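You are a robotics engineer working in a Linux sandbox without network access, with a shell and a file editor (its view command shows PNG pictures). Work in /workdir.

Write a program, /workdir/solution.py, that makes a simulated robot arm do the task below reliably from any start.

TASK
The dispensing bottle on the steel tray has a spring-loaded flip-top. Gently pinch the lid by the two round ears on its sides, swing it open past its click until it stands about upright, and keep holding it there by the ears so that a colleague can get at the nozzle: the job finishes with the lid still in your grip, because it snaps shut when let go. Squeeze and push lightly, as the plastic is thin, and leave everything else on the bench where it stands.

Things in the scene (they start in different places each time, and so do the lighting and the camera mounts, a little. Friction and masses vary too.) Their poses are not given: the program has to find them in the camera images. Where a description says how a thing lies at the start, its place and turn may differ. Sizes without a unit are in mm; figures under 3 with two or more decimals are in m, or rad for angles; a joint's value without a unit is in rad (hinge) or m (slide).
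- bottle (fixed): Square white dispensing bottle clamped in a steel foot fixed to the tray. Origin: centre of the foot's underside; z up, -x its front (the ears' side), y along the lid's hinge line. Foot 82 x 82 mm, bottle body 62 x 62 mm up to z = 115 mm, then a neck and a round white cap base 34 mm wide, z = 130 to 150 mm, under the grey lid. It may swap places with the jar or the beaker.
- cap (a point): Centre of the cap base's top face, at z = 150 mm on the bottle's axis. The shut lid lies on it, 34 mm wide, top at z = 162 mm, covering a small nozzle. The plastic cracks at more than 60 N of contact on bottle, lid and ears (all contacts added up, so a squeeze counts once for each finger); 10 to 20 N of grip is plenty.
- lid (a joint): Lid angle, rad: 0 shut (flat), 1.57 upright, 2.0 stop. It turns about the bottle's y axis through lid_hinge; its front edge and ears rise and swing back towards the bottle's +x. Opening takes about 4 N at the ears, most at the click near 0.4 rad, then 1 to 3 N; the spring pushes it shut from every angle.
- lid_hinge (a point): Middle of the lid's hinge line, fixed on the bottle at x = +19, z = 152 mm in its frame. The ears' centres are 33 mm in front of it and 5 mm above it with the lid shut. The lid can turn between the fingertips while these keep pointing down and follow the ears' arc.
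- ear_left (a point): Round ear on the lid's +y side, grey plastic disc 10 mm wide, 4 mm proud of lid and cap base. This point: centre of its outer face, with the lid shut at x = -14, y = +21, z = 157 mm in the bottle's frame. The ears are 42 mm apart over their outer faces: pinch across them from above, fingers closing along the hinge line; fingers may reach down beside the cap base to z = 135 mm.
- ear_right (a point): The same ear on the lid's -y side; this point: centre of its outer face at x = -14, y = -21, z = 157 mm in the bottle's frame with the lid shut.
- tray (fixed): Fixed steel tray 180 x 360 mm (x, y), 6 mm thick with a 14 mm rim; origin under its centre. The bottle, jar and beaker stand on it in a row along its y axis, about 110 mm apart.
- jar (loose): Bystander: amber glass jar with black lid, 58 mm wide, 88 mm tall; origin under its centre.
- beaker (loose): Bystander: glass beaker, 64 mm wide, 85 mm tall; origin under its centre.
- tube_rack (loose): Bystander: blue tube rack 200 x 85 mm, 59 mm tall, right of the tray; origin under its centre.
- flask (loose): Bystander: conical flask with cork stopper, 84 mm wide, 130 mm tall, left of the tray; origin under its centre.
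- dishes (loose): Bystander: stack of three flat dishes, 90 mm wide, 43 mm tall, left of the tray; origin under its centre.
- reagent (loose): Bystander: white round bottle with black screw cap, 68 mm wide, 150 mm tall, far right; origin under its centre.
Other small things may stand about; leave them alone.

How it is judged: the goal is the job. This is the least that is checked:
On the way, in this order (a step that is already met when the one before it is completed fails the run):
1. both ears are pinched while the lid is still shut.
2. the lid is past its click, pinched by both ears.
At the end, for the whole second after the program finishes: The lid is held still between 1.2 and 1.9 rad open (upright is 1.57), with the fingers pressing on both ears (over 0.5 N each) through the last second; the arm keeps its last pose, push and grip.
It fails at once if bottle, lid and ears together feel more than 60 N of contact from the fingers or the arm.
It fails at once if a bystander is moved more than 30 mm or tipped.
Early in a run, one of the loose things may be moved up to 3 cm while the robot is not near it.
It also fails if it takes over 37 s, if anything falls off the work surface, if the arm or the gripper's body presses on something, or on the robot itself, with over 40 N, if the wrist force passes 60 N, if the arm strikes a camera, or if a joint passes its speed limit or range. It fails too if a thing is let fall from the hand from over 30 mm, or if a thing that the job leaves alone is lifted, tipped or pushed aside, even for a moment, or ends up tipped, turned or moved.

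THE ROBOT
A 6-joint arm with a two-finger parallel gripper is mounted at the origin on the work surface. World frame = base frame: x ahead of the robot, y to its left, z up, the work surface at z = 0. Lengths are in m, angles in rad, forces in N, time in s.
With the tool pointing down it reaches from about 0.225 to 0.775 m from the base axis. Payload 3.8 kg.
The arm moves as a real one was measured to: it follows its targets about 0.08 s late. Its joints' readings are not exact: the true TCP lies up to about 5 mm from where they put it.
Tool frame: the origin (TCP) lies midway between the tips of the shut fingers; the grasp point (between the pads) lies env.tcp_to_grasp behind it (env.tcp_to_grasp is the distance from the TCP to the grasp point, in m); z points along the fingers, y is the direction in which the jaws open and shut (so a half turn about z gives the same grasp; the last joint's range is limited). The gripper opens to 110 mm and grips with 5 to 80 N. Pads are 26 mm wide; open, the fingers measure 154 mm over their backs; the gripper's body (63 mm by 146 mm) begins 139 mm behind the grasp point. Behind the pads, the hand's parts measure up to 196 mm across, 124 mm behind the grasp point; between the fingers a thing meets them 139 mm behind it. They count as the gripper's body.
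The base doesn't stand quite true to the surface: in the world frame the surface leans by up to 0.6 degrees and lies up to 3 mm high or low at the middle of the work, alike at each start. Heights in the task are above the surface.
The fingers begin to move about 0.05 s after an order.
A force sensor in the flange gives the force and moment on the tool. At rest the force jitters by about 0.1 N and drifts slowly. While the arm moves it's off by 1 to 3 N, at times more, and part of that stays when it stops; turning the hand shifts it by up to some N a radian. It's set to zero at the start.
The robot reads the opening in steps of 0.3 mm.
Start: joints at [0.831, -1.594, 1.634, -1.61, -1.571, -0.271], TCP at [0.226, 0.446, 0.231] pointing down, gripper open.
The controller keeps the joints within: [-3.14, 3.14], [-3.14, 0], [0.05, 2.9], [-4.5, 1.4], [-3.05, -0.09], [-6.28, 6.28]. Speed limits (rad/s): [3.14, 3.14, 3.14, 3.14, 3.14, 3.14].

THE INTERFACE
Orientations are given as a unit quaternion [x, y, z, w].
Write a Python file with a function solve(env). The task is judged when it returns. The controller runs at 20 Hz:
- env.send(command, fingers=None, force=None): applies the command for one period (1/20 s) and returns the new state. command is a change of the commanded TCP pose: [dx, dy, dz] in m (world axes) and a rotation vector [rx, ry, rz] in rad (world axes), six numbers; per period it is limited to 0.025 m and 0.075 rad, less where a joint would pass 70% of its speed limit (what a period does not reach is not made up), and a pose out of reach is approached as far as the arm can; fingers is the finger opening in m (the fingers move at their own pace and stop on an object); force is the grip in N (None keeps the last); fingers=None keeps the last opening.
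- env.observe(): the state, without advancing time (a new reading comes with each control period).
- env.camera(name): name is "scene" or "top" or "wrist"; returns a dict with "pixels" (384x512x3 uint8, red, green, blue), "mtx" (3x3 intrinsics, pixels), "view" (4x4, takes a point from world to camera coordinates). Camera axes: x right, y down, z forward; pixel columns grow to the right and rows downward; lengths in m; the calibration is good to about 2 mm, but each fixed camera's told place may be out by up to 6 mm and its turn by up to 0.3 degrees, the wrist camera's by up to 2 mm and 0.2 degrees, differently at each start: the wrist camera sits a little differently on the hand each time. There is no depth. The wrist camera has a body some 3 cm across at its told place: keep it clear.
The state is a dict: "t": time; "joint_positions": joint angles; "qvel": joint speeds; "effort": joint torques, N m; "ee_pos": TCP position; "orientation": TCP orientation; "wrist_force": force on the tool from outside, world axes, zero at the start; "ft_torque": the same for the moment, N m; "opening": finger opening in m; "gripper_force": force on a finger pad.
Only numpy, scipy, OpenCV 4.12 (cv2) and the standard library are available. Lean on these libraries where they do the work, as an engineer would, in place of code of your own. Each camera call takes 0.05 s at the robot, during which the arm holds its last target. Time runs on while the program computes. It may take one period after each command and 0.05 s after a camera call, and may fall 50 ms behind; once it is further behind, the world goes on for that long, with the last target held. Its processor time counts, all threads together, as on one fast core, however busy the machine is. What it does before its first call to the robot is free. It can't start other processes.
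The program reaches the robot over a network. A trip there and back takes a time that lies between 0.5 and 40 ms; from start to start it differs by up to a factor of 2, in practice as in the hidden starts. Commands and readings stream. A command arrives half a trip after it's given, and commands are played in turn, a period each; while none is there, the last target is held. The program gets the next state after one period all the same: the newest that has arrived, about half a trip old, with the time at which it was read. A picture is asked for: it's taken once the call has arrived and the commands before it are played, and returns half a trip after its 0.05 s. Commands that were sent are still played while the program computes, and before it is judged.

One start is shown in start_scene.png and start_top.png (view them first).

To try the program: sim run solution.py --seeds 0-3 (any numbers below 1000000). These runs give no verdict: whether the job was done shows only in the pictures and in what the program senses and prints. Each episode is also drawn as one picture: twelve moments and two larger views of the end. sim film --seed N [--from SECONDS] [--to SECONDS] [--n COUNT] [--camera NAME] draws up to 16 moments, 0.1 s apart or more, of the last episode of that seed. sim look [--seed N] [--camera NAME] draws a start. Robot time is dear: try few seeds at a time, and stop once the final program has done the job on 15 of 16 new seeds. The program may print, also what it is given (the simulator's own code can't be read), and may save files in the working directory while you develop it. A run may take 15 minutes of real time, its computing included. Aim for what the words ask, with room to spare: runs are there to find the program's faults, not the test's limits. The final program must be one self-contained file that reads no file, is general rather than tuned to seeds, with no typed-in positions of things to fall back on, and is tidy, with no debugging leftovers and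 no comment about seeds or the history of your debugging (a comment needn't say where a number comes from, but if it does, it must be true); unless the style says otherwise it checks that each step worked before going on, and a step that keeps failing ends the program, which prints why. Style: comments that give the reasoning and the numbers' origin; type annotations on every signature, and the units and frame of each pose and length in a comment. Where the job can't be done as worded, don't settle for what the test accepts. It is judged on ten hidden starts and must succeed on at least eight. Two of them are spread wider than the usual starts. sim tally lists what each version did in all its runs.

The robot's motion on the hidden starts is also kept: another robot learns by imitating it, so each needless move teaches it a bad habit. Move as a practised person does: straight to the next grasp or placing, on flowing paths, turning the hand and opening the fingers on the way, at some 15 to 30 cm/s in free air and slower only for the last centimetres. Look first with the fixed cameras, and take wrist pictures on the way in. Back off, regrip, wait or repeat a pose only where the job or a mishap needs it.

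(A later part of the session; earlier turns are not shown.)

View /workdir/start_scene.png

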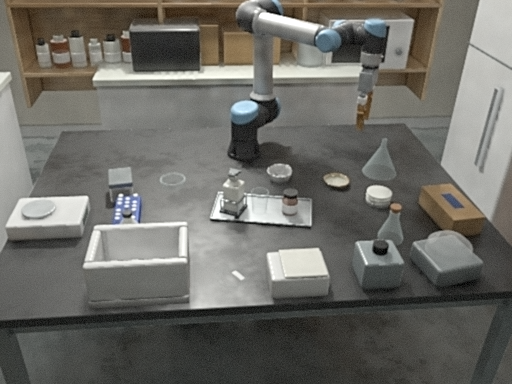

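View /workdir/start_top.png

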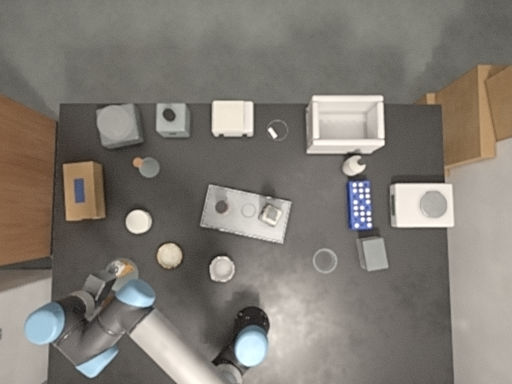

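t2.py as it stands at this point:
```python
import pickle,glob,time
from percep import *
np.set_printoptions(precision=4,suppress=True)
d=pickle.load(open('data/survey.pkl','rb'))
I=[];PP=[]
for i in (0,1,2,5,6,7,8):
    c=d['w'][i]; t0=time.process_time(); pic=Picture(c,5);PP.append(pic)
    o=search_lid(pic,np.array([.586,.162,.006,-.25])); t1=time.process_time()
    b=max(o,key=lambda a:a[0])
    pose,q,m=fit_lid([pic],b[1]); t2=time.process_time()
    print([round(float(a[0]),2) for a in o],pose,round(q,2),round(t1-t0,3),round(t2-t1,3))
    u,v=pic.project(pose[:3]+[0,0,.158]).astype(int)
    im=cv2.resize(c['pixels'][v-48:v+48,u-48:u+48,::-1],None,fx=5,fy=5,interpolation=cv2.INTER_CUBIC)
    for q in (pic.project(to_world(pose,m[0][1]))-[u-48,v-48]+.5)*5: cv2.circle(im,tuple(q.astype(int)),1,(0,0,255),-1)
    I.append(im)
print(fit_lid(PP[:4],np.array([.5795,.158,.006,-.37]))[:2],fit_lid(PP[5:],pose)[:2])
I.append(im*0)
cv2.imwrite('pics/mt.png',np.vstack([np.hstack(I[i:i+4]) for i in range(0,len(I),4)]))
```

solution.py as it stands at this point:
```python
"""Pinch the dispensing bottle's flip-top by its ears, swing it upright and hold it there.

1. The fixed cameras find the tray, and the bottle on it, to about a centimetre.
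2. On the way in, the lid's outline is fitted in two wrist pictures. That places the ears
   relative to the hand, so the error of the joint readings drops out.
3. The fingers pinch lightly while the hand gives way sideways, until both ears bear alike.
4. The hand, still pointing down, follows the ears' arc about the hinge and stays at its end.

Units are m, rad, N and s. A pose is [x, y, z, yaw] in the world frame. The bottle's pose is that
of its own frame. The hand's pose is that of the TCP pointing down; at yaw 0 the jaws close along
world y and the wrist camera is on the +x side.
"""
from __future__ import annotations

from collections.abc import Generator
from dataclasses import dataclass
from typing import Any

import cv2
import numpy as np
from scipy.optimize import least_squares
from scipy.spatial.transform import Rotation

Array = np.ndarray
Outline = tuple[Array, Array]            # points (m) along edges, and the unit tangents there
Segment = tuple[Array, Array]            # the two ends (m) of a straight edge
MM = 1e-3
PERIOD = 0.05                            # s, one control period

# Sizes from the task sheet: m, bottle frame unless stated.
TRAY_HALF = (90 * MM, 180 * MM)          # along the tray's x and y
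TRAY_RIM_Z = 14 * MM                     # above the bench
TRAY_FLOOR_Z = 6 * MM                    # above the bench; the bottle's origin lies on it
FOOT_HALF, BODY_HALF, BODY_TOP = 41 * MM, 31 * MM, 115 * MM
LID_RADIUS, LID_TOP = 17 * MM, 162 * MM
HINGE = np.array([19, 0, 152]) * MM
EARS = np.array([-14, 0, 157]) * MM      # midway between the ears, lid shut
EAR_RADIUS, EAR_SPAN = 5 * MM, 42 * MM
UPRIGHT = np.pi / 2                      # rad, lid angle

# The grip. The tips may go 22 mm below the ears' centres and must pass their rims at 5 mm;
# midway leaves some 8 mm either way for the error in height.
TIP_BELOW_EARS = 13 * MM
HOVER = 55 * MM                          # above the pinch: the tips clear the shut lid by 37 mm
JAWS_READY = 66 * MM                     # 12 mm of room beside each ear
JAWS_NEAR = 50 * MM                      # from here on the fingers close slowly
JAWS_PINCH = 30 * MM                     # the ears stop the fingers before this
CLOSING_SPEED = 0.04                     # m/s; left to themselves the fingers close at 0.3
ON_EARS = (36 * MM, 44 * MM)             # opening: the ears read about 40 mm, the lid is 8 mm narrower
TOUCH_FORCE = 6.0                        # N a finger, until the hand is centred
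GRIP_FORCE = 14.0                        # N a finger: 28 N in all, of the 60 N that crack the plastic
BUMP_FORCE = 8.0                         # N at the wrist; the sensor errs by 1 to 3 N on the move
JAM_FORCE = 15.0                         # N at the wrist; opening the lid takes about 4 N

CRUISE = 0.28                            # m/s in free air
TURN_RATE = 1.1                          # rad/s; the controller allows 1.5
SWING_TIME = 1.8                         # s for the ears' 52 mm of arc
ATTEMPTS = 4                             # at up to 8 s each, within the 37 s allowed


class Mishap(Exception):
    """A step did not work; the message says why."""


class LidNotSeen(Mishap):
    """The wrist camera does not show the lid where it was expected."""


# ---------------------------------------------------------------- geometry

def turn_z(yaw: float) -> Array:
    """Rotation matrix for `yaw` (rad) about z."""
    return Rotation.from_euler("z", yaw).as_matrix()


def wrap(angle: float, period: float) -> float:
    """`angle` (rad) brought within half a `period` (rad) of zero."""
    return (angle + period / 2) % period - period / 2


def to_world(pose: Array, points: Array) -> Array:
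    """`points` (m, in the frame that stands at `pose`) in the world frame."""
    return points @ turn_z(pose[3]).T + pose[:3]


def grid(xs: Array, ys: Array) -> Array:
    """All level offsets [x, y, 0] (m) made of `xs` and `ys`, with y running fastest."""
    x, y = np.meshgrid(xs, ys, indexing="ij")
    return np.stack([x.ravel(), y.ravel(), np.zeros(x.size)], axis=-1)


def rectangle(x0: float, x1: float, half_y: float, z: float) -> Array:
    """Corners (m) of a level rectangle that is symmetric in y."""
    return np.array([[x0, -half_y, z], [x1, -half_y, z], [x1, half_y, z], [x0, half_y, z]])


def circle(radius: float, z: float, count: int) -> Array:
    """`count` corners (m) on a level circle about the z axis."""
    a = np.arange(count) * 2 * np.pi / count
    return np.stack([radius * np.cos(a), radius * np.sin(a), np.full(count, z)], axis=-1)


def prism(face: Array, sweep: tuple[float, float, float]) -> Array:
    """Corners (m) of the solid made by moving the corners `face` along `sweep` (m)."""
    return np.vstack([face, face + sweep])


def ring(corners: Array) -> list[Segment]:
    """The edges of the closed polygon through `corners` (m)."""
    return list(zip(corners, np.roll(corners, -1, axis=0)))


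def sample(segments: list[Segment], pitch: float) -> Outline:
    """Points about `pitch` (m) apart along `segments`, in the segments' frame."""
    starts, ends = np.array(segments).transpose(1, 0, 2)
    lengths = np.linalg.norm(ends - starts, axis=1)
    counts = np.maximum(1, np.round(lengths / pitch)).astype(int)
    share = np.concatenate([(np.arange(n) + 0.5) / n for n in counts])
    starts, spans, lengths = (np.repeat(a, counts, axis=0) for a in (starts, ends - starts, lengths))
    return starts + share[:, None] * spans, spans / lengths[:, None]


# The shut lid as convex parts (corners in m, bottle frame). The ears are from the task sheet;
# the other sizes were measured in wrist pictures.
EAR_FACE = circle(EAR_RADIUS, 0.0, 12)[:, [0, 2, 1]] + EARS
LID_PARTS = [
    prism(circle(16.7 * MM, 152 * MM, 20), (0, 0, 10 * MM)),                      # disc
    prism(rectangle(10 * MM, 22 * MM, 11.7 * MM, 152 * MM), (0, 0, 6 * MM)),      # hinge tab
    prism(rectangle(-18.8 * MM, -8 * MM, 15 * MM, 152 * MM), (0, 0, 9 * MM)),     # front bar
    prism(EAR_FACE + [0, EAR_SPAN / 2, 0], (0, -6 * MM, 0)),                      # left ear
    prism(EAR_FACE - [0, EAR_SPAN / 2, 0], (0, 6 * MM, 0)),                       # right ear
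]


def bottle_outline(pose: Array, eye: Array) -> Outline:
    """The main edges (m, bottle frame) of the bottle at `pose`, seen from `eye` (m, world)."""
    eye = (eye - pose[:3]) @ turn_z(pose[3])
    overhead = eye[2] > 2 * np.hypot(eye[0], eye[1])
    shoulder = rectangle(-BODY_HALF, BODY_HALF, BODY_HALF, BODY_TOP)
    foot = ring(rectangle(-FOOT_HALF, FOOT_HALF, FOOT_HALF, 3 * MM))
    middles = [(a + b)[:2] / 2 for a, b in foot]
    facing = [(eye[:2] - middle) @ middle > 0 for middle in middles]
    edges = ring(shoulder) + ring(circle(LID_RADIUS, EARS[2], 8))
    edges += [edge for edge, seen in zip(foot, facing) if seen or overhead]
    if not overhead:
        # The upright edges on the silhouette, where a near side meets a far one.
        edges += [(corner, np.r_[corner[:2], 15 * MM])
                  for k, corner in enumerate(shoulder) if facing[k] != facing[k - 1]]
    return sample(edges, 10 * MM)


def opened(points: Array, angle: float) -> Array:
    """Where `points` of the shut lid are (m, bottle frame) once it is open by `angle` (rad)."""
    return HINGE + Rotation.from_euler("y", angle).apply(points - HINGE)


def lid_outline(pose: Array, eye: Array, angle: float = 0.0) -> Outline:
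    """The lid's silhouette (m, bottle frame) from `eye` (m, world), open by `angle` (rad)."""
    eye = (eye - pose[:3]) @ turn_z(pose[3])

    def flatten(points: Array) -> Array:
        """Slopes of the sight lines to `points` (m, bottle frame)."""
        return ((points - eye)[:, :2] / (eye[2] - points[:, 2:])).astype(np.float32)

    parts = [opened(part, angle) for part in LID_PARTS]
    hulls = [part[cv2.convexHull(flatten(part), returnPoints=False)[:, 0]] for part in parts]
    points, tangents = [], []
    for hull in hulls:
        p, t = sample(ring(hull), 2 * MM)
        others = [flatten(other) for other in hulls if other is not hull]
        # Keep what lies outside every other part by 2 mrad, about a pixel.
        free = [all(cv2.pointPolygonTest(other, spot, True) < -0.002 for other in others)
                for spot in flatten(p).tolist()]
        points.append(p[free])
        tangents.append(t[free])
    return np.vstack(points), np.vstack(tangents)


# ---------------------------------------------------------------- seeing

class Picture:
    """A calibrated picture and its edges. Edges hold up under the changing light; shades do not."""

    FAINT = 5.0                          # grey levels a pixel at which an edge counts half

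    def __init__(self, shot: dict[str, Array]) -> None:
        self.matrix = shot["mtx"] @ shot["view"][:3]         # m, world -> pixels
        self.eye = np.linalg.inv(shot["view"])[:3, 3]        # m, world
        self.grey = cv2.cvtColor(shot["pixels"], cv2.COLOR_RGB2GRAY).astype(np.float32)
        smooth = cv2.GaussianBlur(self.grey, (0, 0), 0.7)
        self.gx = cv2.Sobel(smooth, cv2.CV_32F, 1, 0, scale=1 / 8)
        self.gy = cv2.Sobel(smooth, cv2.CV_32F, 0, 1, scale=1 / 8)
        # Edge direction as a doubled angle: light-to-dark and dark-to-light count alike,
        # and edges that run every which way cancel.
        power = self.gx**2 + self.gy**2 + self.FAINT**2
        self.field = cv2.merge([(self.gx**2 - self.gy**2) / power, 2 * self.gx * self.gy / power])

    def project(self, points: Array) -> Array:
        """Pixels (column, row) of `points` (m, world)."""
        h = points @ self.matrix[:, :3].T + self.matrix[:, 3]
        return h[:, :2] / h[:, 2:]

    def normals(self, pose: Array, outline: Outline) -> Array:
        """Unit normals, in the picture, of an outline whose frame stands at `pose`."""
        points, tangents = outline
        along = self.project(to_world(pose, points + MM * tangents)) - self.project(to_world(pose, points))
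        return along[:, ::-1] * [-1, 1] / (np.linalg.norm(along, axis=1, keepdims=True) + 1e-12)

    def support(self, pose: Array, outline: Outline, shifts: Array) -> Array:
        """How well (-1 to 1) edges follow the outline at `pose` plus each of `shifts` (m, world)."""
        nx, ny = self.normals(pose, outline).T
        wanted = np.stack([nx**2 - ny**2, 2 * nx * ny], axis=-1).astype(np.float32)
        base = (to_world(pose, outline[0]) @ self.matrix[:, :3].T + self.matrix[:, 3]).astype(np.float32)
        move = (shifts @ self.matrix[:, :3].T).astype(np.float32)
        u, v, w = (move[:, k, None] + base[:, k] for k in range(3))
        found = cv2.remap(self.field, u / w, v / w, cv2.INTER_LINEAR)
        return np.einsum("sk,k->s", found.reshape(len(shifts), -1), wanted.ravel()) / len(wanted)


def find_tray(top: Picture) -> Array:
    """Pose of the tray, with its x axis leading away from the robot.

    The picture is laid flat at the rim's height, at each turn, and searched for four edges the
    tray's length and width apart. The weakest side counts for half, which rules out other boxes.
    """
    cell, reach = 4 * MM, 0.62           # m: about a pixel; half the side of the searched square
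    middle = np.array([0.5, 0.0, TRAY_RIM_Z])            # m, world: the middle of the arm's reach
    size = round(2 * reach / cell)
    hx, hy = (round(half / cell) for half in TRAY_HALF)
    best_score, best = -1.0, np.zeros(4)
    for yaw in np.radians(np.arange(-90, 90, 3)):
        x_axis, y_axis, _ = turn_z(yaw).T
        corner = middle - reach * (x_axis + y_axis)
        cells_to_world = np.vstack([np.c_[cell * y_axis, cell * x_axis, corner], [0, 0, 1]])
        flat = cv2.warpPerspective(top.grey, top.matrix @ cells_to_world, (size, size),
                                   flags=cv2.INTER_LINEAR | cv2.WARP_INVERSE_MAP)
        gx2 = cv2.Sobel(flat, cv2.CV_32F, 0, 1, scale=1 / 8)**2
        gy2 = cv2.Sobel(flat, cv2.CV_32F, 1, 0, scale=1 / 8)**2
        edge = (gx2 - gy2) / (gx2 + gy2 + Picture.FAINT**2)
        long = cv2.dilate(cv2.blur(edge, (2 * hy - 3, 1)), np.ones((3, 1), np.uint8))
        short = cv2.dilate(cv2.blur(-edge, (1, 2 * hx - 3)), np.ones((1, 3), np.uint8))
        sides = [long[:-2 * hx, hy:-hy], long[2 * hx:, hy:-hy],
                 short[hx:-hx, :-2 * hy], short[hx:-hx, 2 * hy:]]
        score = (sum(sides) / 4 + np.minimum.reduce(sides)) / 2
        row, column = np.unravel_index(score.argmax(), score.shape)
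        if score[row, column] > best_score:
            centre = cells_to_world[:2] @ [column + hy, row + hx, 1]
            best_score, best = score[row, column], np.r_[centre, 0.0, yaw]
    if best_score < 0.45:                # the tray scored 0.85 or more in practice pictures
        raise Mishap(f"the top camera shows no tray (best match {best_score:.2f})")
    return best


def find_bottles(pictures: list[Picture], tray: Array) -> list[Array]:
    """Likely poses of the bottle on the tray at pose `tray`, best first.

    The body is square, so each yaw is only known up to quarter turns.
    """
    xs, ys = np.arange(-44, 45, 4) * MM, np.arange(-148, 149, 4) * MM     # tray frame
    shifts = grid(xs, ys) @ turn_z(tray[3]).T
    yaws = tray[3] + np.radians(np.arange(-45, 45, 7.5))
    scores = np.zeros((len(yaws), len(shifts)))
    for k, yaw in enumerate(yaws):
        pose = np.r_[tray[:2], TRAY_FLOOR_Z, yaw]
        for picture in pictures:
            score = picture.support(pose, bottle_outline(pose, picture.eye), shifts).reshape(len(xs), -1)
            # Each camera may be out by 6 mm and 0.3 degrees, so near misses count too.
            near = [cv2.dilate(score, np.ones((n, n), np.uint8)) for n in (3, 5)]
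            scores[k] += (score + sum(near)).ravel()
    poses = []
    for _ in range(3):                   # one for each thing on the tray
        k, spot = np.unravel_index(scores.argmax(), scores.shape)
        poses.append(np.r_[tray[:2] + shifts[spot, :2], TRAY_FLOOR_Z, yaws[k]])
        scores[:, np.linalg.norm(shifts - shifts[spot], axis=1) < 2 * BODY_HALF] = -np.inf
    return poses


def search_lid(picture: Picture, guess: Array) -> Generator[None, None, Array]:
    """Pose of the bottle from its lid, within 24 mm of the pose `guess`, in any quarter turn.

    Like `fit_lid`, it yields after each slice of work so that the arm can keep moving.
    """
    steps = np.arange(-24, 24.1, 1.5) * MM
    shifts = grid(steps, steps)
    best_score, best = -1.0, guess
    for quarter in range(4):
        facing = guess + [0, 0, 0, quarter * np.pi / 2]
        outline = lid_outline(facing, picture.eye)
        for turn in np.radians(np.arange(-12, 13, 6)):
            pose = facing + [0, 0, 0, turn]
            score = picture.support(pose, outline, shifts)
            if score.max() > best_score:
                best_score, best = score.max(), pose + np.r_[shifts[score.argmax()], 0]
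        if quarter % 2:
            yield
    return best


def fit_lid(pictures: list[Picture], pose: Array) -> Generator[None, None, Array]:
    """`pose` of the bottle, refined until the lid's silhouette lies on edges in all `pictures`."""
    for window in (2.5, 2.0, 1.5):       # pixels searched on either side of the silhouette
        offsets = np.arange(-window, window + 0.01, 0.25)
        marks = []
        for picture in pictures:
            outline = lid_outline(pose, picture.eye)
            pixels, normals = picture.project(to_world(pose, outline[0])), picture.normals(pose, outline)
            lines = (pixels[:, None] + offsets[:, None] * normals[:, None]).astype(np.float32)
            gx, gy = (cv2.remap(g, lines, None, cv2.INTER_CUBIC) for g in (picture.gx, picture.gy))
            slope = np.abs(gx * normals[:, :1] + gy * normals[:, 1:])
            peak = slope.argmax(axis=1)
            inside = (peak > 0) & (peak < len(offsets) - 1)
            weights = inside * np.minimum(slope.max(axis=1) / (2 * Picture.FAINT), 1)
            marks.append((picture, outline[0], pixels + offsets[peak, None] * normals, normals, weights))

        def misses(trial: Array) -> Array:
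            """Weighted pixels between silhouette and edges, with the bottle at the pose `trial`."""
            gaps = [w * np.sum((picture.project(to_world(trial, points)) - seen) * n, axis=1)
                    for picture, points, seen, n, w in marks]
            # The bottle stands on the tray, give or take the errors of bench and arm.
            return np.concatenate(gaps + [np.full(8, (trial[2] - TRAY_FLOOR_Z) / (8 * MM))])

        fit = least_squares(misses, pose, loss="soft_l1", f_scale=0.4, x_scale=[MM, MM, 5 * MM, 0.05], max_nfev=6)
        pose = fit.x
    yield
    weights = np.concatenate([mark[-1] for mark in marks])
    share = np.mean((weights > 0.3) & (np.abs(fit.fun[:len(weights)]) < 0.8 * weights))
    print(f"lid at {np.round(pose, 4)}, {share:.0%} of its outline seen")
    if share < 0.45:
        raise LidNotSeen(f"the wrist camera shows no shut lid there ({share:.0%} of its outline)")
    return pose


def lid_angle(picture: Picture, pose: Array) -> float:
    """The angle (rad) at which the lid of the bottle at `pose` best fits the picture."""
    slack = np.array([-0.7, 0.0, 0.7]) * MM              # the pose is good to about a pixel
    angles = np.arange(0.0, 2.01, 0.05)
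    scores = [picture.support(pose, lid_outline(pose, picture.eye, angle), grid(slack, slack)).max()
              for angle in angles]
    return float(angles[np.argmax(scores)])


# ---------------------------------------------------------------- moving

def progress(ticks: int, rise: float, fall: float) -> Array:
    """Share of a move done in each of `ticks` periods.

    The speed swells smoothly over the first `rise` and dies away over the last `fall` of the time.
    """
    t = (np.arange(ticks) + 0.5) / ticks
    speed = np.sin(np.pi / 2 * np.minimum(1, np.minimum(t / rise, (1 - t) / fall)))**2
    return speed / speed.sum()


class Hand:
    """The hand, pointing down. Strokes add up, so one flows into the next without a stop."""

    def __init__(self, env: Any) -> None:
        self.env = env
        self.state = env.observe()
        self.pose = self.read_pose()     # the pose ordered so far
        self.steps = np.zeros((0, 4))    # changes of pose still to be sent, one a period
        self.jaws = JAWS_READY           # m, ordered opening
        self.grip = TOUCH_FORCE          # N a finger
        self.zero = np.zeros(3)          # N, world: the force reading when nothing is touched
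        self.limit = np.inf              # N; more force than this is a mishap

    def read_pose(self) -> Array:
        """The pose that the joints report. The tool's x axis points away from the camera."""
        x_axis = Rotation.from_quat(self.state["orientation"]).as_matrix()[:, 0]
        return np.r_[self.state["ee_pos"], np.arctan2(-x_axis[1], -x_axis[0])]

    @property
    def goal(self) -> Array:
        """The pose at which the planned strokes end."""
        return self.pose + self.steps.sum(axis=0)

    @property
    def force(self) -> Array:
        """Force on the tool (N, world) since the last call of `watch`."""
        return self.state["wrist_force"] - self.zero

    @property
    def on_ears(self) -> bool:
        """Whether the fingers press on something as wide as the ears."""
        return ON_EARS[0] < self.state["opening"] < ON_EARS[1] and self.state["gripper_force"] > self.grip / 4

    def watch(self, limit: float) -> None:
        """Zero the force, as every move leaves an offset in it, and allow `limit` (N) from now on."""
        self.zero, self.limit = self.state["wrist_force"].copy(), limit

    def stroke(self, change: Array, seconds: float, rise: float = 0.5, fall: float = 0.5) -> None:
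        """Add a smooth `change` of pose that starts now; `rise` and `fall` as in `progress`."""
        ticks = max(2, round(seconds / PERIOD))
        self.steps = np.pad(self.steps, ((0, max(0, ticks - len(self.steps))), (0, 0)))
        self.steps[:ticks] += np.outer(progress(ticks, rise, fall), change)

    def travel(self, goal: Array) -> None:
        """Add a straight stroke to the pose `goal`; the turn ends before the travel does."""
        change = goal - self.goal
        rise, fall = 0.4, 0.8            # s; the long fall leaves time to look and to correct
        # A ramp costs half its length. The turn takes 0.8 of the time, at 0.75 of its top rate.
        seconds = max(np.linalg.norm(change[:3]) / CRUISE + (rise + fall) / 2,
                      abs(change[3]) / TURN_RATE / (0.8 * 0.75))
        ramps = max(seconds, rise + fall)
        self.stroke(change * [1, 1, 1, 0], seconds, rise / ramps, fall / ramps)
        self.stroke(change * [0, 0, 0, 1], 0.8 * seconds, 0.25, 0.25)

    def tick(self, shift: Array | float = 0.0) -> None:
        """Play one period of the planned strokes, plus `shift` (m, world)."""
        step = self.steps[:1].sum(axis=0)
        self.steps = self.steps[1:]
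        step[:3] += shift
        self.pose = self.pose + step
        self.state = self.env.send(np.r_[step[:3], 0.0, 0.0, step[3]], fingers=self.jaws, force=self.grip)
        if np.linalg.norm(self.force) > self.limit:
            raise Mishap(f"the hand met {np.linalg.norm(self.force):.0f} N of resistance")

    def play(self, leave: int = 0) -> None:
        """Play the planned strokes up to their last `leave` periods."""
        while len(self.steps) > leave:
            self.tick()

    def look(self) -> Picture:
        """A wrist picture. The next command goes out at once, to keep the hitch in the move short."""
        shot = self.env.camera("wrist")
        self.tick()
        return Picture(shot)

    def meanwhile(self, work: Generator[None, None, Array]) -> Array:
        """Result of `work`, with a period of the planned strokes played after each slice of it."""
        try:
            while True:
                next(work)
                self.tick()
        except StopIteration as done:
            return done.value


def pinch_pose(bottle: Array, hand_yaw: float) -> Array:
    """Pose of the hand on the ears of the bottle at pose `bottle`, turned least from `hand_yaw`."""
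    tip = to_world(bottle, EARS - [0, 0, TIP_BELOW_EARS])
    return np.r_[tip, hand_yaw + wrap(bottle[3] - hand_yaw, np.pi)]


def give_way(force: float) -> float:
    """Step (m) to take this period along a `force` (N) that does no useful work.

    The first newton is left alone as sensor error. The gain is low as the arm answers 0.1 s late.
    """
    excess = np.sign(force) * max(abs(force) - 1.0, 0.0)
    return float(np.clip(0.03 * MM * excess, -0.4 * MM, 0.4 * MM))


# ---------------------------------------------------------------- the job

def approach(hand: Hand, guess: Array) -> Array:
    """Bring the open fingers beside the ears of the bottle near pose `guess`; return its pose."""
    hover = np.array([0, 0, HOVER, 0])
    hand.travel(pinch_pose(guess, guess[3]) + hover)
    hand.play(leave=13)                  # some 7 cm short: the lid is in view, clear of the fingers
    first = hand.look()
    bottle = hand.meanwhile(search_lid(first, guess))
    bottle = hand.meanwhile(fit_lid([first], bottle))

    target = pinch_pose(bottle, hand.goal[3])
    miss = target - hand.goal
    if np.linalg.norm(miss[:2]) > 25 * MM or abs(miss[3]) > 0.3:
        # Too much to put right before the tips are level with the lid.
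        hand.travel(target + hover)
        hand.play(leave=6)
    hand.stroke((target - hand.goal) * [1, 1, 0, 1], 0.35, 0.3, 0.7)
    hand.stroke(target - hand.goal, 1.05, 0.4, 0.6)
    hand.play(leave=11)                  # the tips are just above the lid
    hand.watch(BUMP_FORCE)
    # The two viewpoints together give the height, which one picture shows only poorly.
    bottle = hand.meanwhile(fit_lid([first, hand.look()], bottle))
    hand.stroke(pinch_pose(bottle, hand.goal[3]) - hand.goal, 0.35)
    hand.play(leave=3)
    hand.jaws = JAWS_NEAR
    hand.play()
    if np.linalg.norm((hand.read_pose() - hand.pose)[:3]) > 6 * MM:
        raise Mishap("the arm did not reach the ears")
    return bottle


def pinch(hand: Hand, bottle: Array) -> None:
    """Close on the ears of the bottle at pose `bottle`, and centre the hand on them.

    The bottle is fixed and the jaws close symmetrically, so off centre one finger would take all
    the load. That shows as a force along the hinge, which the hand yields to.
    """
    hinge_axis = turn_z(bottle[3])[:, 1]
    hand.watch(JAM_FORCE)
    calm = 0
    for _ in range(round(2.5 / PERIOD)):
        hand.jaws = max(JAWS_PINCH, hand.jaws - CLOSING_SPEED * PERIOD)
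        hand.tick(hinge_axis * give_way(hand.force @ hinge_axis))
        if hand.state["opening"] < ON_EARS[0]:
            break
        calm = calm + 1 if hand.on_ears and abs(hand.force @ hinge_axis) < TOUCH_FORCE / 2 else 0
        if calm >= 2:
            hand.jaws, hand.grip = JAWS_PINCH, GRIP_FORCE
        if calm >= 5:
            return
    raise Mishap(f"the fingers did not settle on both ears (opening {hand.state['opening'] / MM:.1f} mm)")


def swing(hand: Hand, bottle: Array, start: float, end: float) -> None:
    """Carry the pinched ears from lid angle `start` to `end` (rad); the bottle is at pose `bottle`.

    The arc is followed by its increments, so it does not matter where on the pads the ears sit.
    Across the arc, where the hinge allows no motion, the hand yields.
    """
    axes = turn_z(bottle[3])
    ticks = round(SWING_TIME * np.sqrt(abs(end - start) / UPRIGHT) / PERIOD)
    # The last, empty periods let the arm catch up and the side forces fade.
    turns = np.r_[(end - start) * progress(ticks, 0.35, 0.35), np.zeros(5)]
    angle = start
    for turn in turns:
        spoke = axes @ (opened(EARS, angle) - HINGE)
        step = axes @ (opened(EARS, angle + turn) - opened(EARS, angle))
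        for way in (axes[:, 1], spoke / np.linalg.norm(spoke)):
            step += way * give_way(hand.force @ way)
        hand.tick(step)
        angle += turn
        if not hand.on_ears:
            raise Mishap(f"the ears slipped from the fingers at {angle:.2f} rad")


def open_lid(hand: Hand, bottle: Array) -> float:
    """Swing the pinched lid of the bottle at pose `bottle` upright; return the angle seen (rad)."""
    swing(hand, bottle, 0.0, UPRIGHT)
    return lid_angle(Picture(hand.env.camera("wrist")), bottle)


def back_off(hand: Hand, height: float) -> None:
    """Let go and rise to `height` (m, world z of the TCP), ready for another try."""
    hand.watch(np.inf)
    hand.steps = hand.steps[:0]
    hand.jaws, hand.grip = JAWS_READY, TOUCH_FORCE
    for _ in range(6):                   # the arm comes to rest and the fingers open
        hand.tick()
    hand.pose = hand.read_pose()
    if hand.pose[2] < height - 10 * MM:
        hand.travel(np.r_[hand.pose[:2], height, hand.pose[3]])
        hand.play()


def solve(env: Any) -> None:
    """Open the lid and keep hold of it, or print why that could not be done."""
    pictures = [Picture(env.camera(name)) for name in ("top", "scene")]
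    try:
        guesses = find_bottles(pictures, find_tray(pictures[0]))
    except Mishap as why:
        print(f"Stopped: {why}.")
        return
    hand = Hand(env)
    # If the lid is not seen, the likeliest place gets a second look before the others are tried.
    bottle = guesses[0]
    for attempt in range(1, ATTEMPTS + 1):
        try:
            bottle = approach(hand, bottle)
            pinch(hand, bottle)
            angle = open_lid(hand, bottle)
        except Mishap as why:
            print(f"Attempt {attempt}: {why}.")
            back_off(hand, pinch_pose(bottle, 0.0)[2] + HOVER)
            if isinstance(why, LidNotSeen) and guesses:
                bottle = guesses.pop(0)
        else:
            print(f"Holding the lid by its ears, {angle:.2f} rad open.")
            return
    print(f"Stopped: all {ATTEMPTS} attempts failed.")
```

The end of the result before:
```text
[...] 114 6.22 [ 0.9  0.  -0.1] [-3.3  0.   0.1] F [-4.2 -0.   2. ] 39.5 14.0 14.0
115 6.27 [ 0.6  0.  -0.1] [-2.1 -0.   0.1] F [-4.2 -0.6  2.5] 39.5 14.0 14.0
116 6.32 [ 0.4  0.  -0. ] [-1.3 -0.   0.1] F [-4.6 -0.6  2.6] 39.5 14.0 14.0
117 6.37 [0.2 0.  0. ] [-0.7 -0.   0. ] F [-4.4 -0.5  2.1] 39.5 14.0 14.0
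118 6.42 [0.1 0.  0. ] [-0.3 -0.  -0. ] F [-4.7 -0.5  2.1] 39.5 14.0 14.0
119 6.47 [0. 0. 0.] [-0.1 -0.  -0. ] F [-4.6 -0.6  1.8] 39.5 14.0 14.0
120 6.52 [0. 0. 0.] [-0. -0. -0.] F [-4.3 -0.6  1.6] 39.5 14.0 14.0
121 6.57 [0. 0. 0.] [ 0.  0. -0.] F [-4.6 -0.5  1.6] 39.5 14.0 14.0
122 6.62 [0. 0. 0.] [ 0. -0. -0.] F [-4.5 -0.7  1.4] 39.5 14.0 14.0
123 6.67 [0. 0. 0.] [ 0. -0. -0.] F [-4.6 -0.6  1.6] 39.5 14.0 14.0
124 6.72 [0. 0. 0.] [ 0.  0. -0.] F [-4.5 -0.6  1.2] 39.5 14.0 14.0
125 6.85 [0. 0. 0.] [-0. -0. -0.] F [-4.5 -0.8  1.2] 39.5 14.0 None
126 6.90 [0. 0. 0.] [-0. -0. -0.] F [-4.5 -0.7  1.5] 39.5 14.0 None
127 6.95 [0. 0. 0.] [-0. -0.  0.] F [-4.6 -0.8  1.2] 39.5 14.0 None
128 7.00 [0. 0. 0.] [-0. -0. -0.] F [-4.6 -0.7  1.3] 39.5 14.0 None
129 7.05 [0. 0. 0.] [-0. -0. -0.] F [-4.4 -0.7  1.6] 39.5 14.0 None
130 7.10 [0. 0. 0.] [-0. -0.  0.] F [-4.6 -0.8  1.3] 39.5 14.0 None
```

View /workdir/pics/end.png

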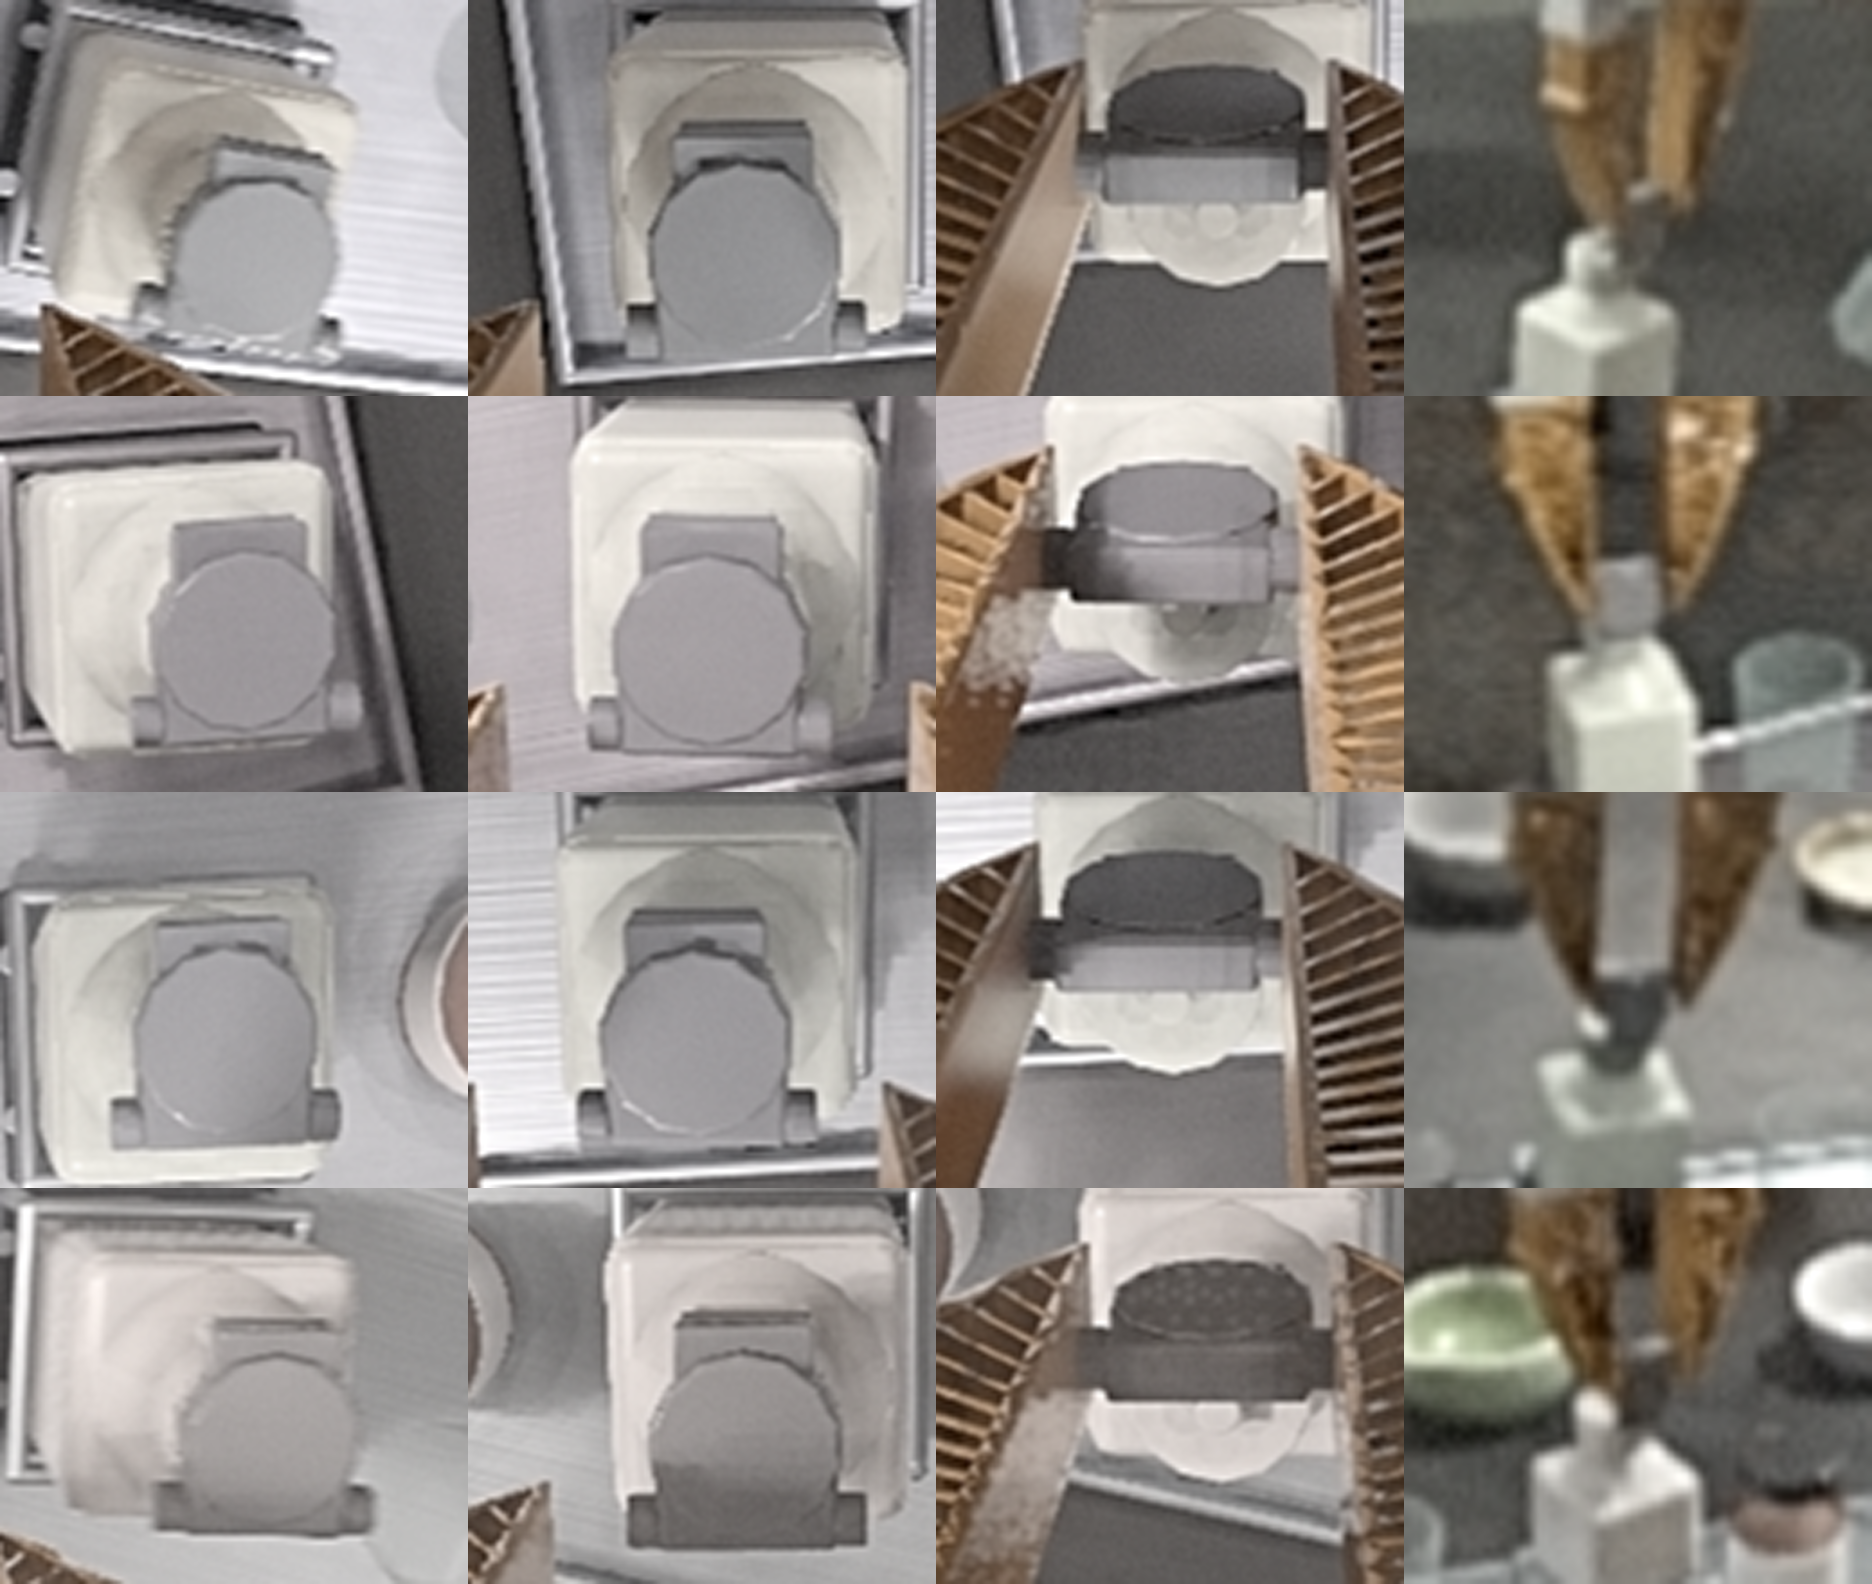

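```bash
cd /workdir; cat > t3.py <<'E'
import pickle,glob,sys,numpy as np,cv2,io,contextlib
import solution as S
from solution import *
np.set_printoptions(precision=1,suppress=True,linewidth=220)
def run(g):
    try:
        while True: next(g)
    except StopIteration as e: return e.value
I=[]
for f in sorted(glob.glob('data/r*')):
    log,cams=pickle.load(open(f,'rb'))
    P=[Picture(c) for n,k,c in cams]
    g=find_bottles(P[:2],find_tray(P[0]))[0]; print('guess',g*1e3)
    a=run(fit_lid([P[2]],run(search_lid(P[2],g)))); b=run(fit_lid([P[3]],a)); c=run(fit_lid(P[2:4],a))
    def uv(p,q): return p.project(to_world(q,np.array([[0,0,.16]])))[0]
    print('px miss of 2nd in first',uv(P[2],b)-uv(P[2],a))
    sl=np.array([-.7,0,.7])*MM
    print(np.array([100*P[-2].support(b,lid_outline(b,P[-2].eye,an),grid(sl,sl)).max() for an in np.arange(0,2.01,.05)]).astype(int))
    col=[]
    for pic,cam,pose,an in((P[2],cams[2][2],a,0),(P[3],cams[3][2],b,0),(P[-2],cams[-2][2],b,lid_angle(P[-2],b))):
        pts=pic.project(to_world(pose,lid_outline(pose,pic.eye,an)[0]));u,v=pts.mean(0).astype(int)
        im=cv2.resize(cam['pixels'][v-48:v+48,u-48:u+48,::-1],None,fx=4,fy=4,interpolation=cv2.INTER_CUBIC)
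        for q in (pts-[u-48,v-48]+.5)*4: cv2.circle(im,tuple(q.astype(int)),1,(0,0,255),-1)
        col.append(im)
    I.append(np.vstack(col))
cv2.imwrite('pics/mt.png',np.hstack(I[-5:]))
E
sed -i 's/print(f"lid at {np.round(pose, 4)}/print(f"lid at {np.round(pose*1e3, 1)}/' solution.py; python3 t3.py
```

View /workdir/pics/mt.png

```text
guess [ 592.7  155.2    6.  -366.5]
lid at [ 579.9  158.     3.7 -363.7], 73% of its outline seen
lid at [ 579.1  158.5    5.2 -380.4], 76% of its outline seen
lid at [ 579.7  158.2    6.6 -369. ], 61% of its outline seen
px miss of 2nd in first [-0.2  1.6]
[ 10  10  10   9   7   6   6   7   7   6  10   8  10  12  11   9  13  13  15  17  21  19  24  25  20  21  24  33  38  54  70  46  25  16  15  22  15   1   0 -12  -2]
guess [387.5 284.1   6.  497.4]
lid at [370.7 289.9   4.8 527.3], 70% of its outline seen
lid at [370.7 291.7   9.  526. ], 77% of its outline seen
lid at [370.6 291.6   8.9 526.4], 61% of its outline seen
px miss of 2nd in first [-0.5 -0.2]
[ 8  9 10  8  5  7  8  8  5  6 12 14 14 16 13 11 10 10  7 12 20 25 28 29 26 16 24 34 35 38 54 59 26 21 20 27  7  8  0 -7 -2]
guess [504.5 -78.5   6.   52.4]
lid at [502.  -72.7   2.9 149.3], 71% of its outline seen
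lid at [500.9 -71.3   5.2 138.3], 60% of its outline seen
lid at [501.9 -71.7   7.4 137.9], 46% of its outline seen
px miss of 2nd in first [-1.5  1.9]
[ 15  14  15  16  17  17  17  16  15  18  21  20  20  18  22  24  30  28  32  33  30  26  28  27  19  14  23  26  32  48  62  28  14   8  13  16  12   3   6 -12  -4]
guess [657.  113.    6.  -26.2]
lid at [646.6 116.4   5.1  40.1], 83% of its outline seen
lid at [646.3 116.5   7.4  56.9], 85% of its outline seen
lid at [646.5 116.6   7.1  42.8], 81% of its outline seen
px miss of 2nd in first [0.4 0.6]
[ 5  6  8  9 10 11  9 11  9 11 11 11  9 11  8  8 10 10 12 16 21 29 32 32 23 16 22 35 37 40 62 39 24 14 24 17  8  4  1 -8 -6]
guess [544.6 -55.9   6.  471.2]
lid at [541.8 -58.6   6.9 453.1], 70% of its outline seen
lid at [540.7 -56.9   7.8 458.2], 84% of its outline seen
lid at [541.8 -58.3   8.1 459.6], 52% of its outline seen
px miss of 2nd in first [-2.6  0.5]
[13 13 13 12 13 14 14 10 13 15 16 16 13 14 16 15 20 19 20 20 25 25 24 27 19 16 22 31 35 50 67 34 15  8 11 14 12  8  7 -8  0]
```

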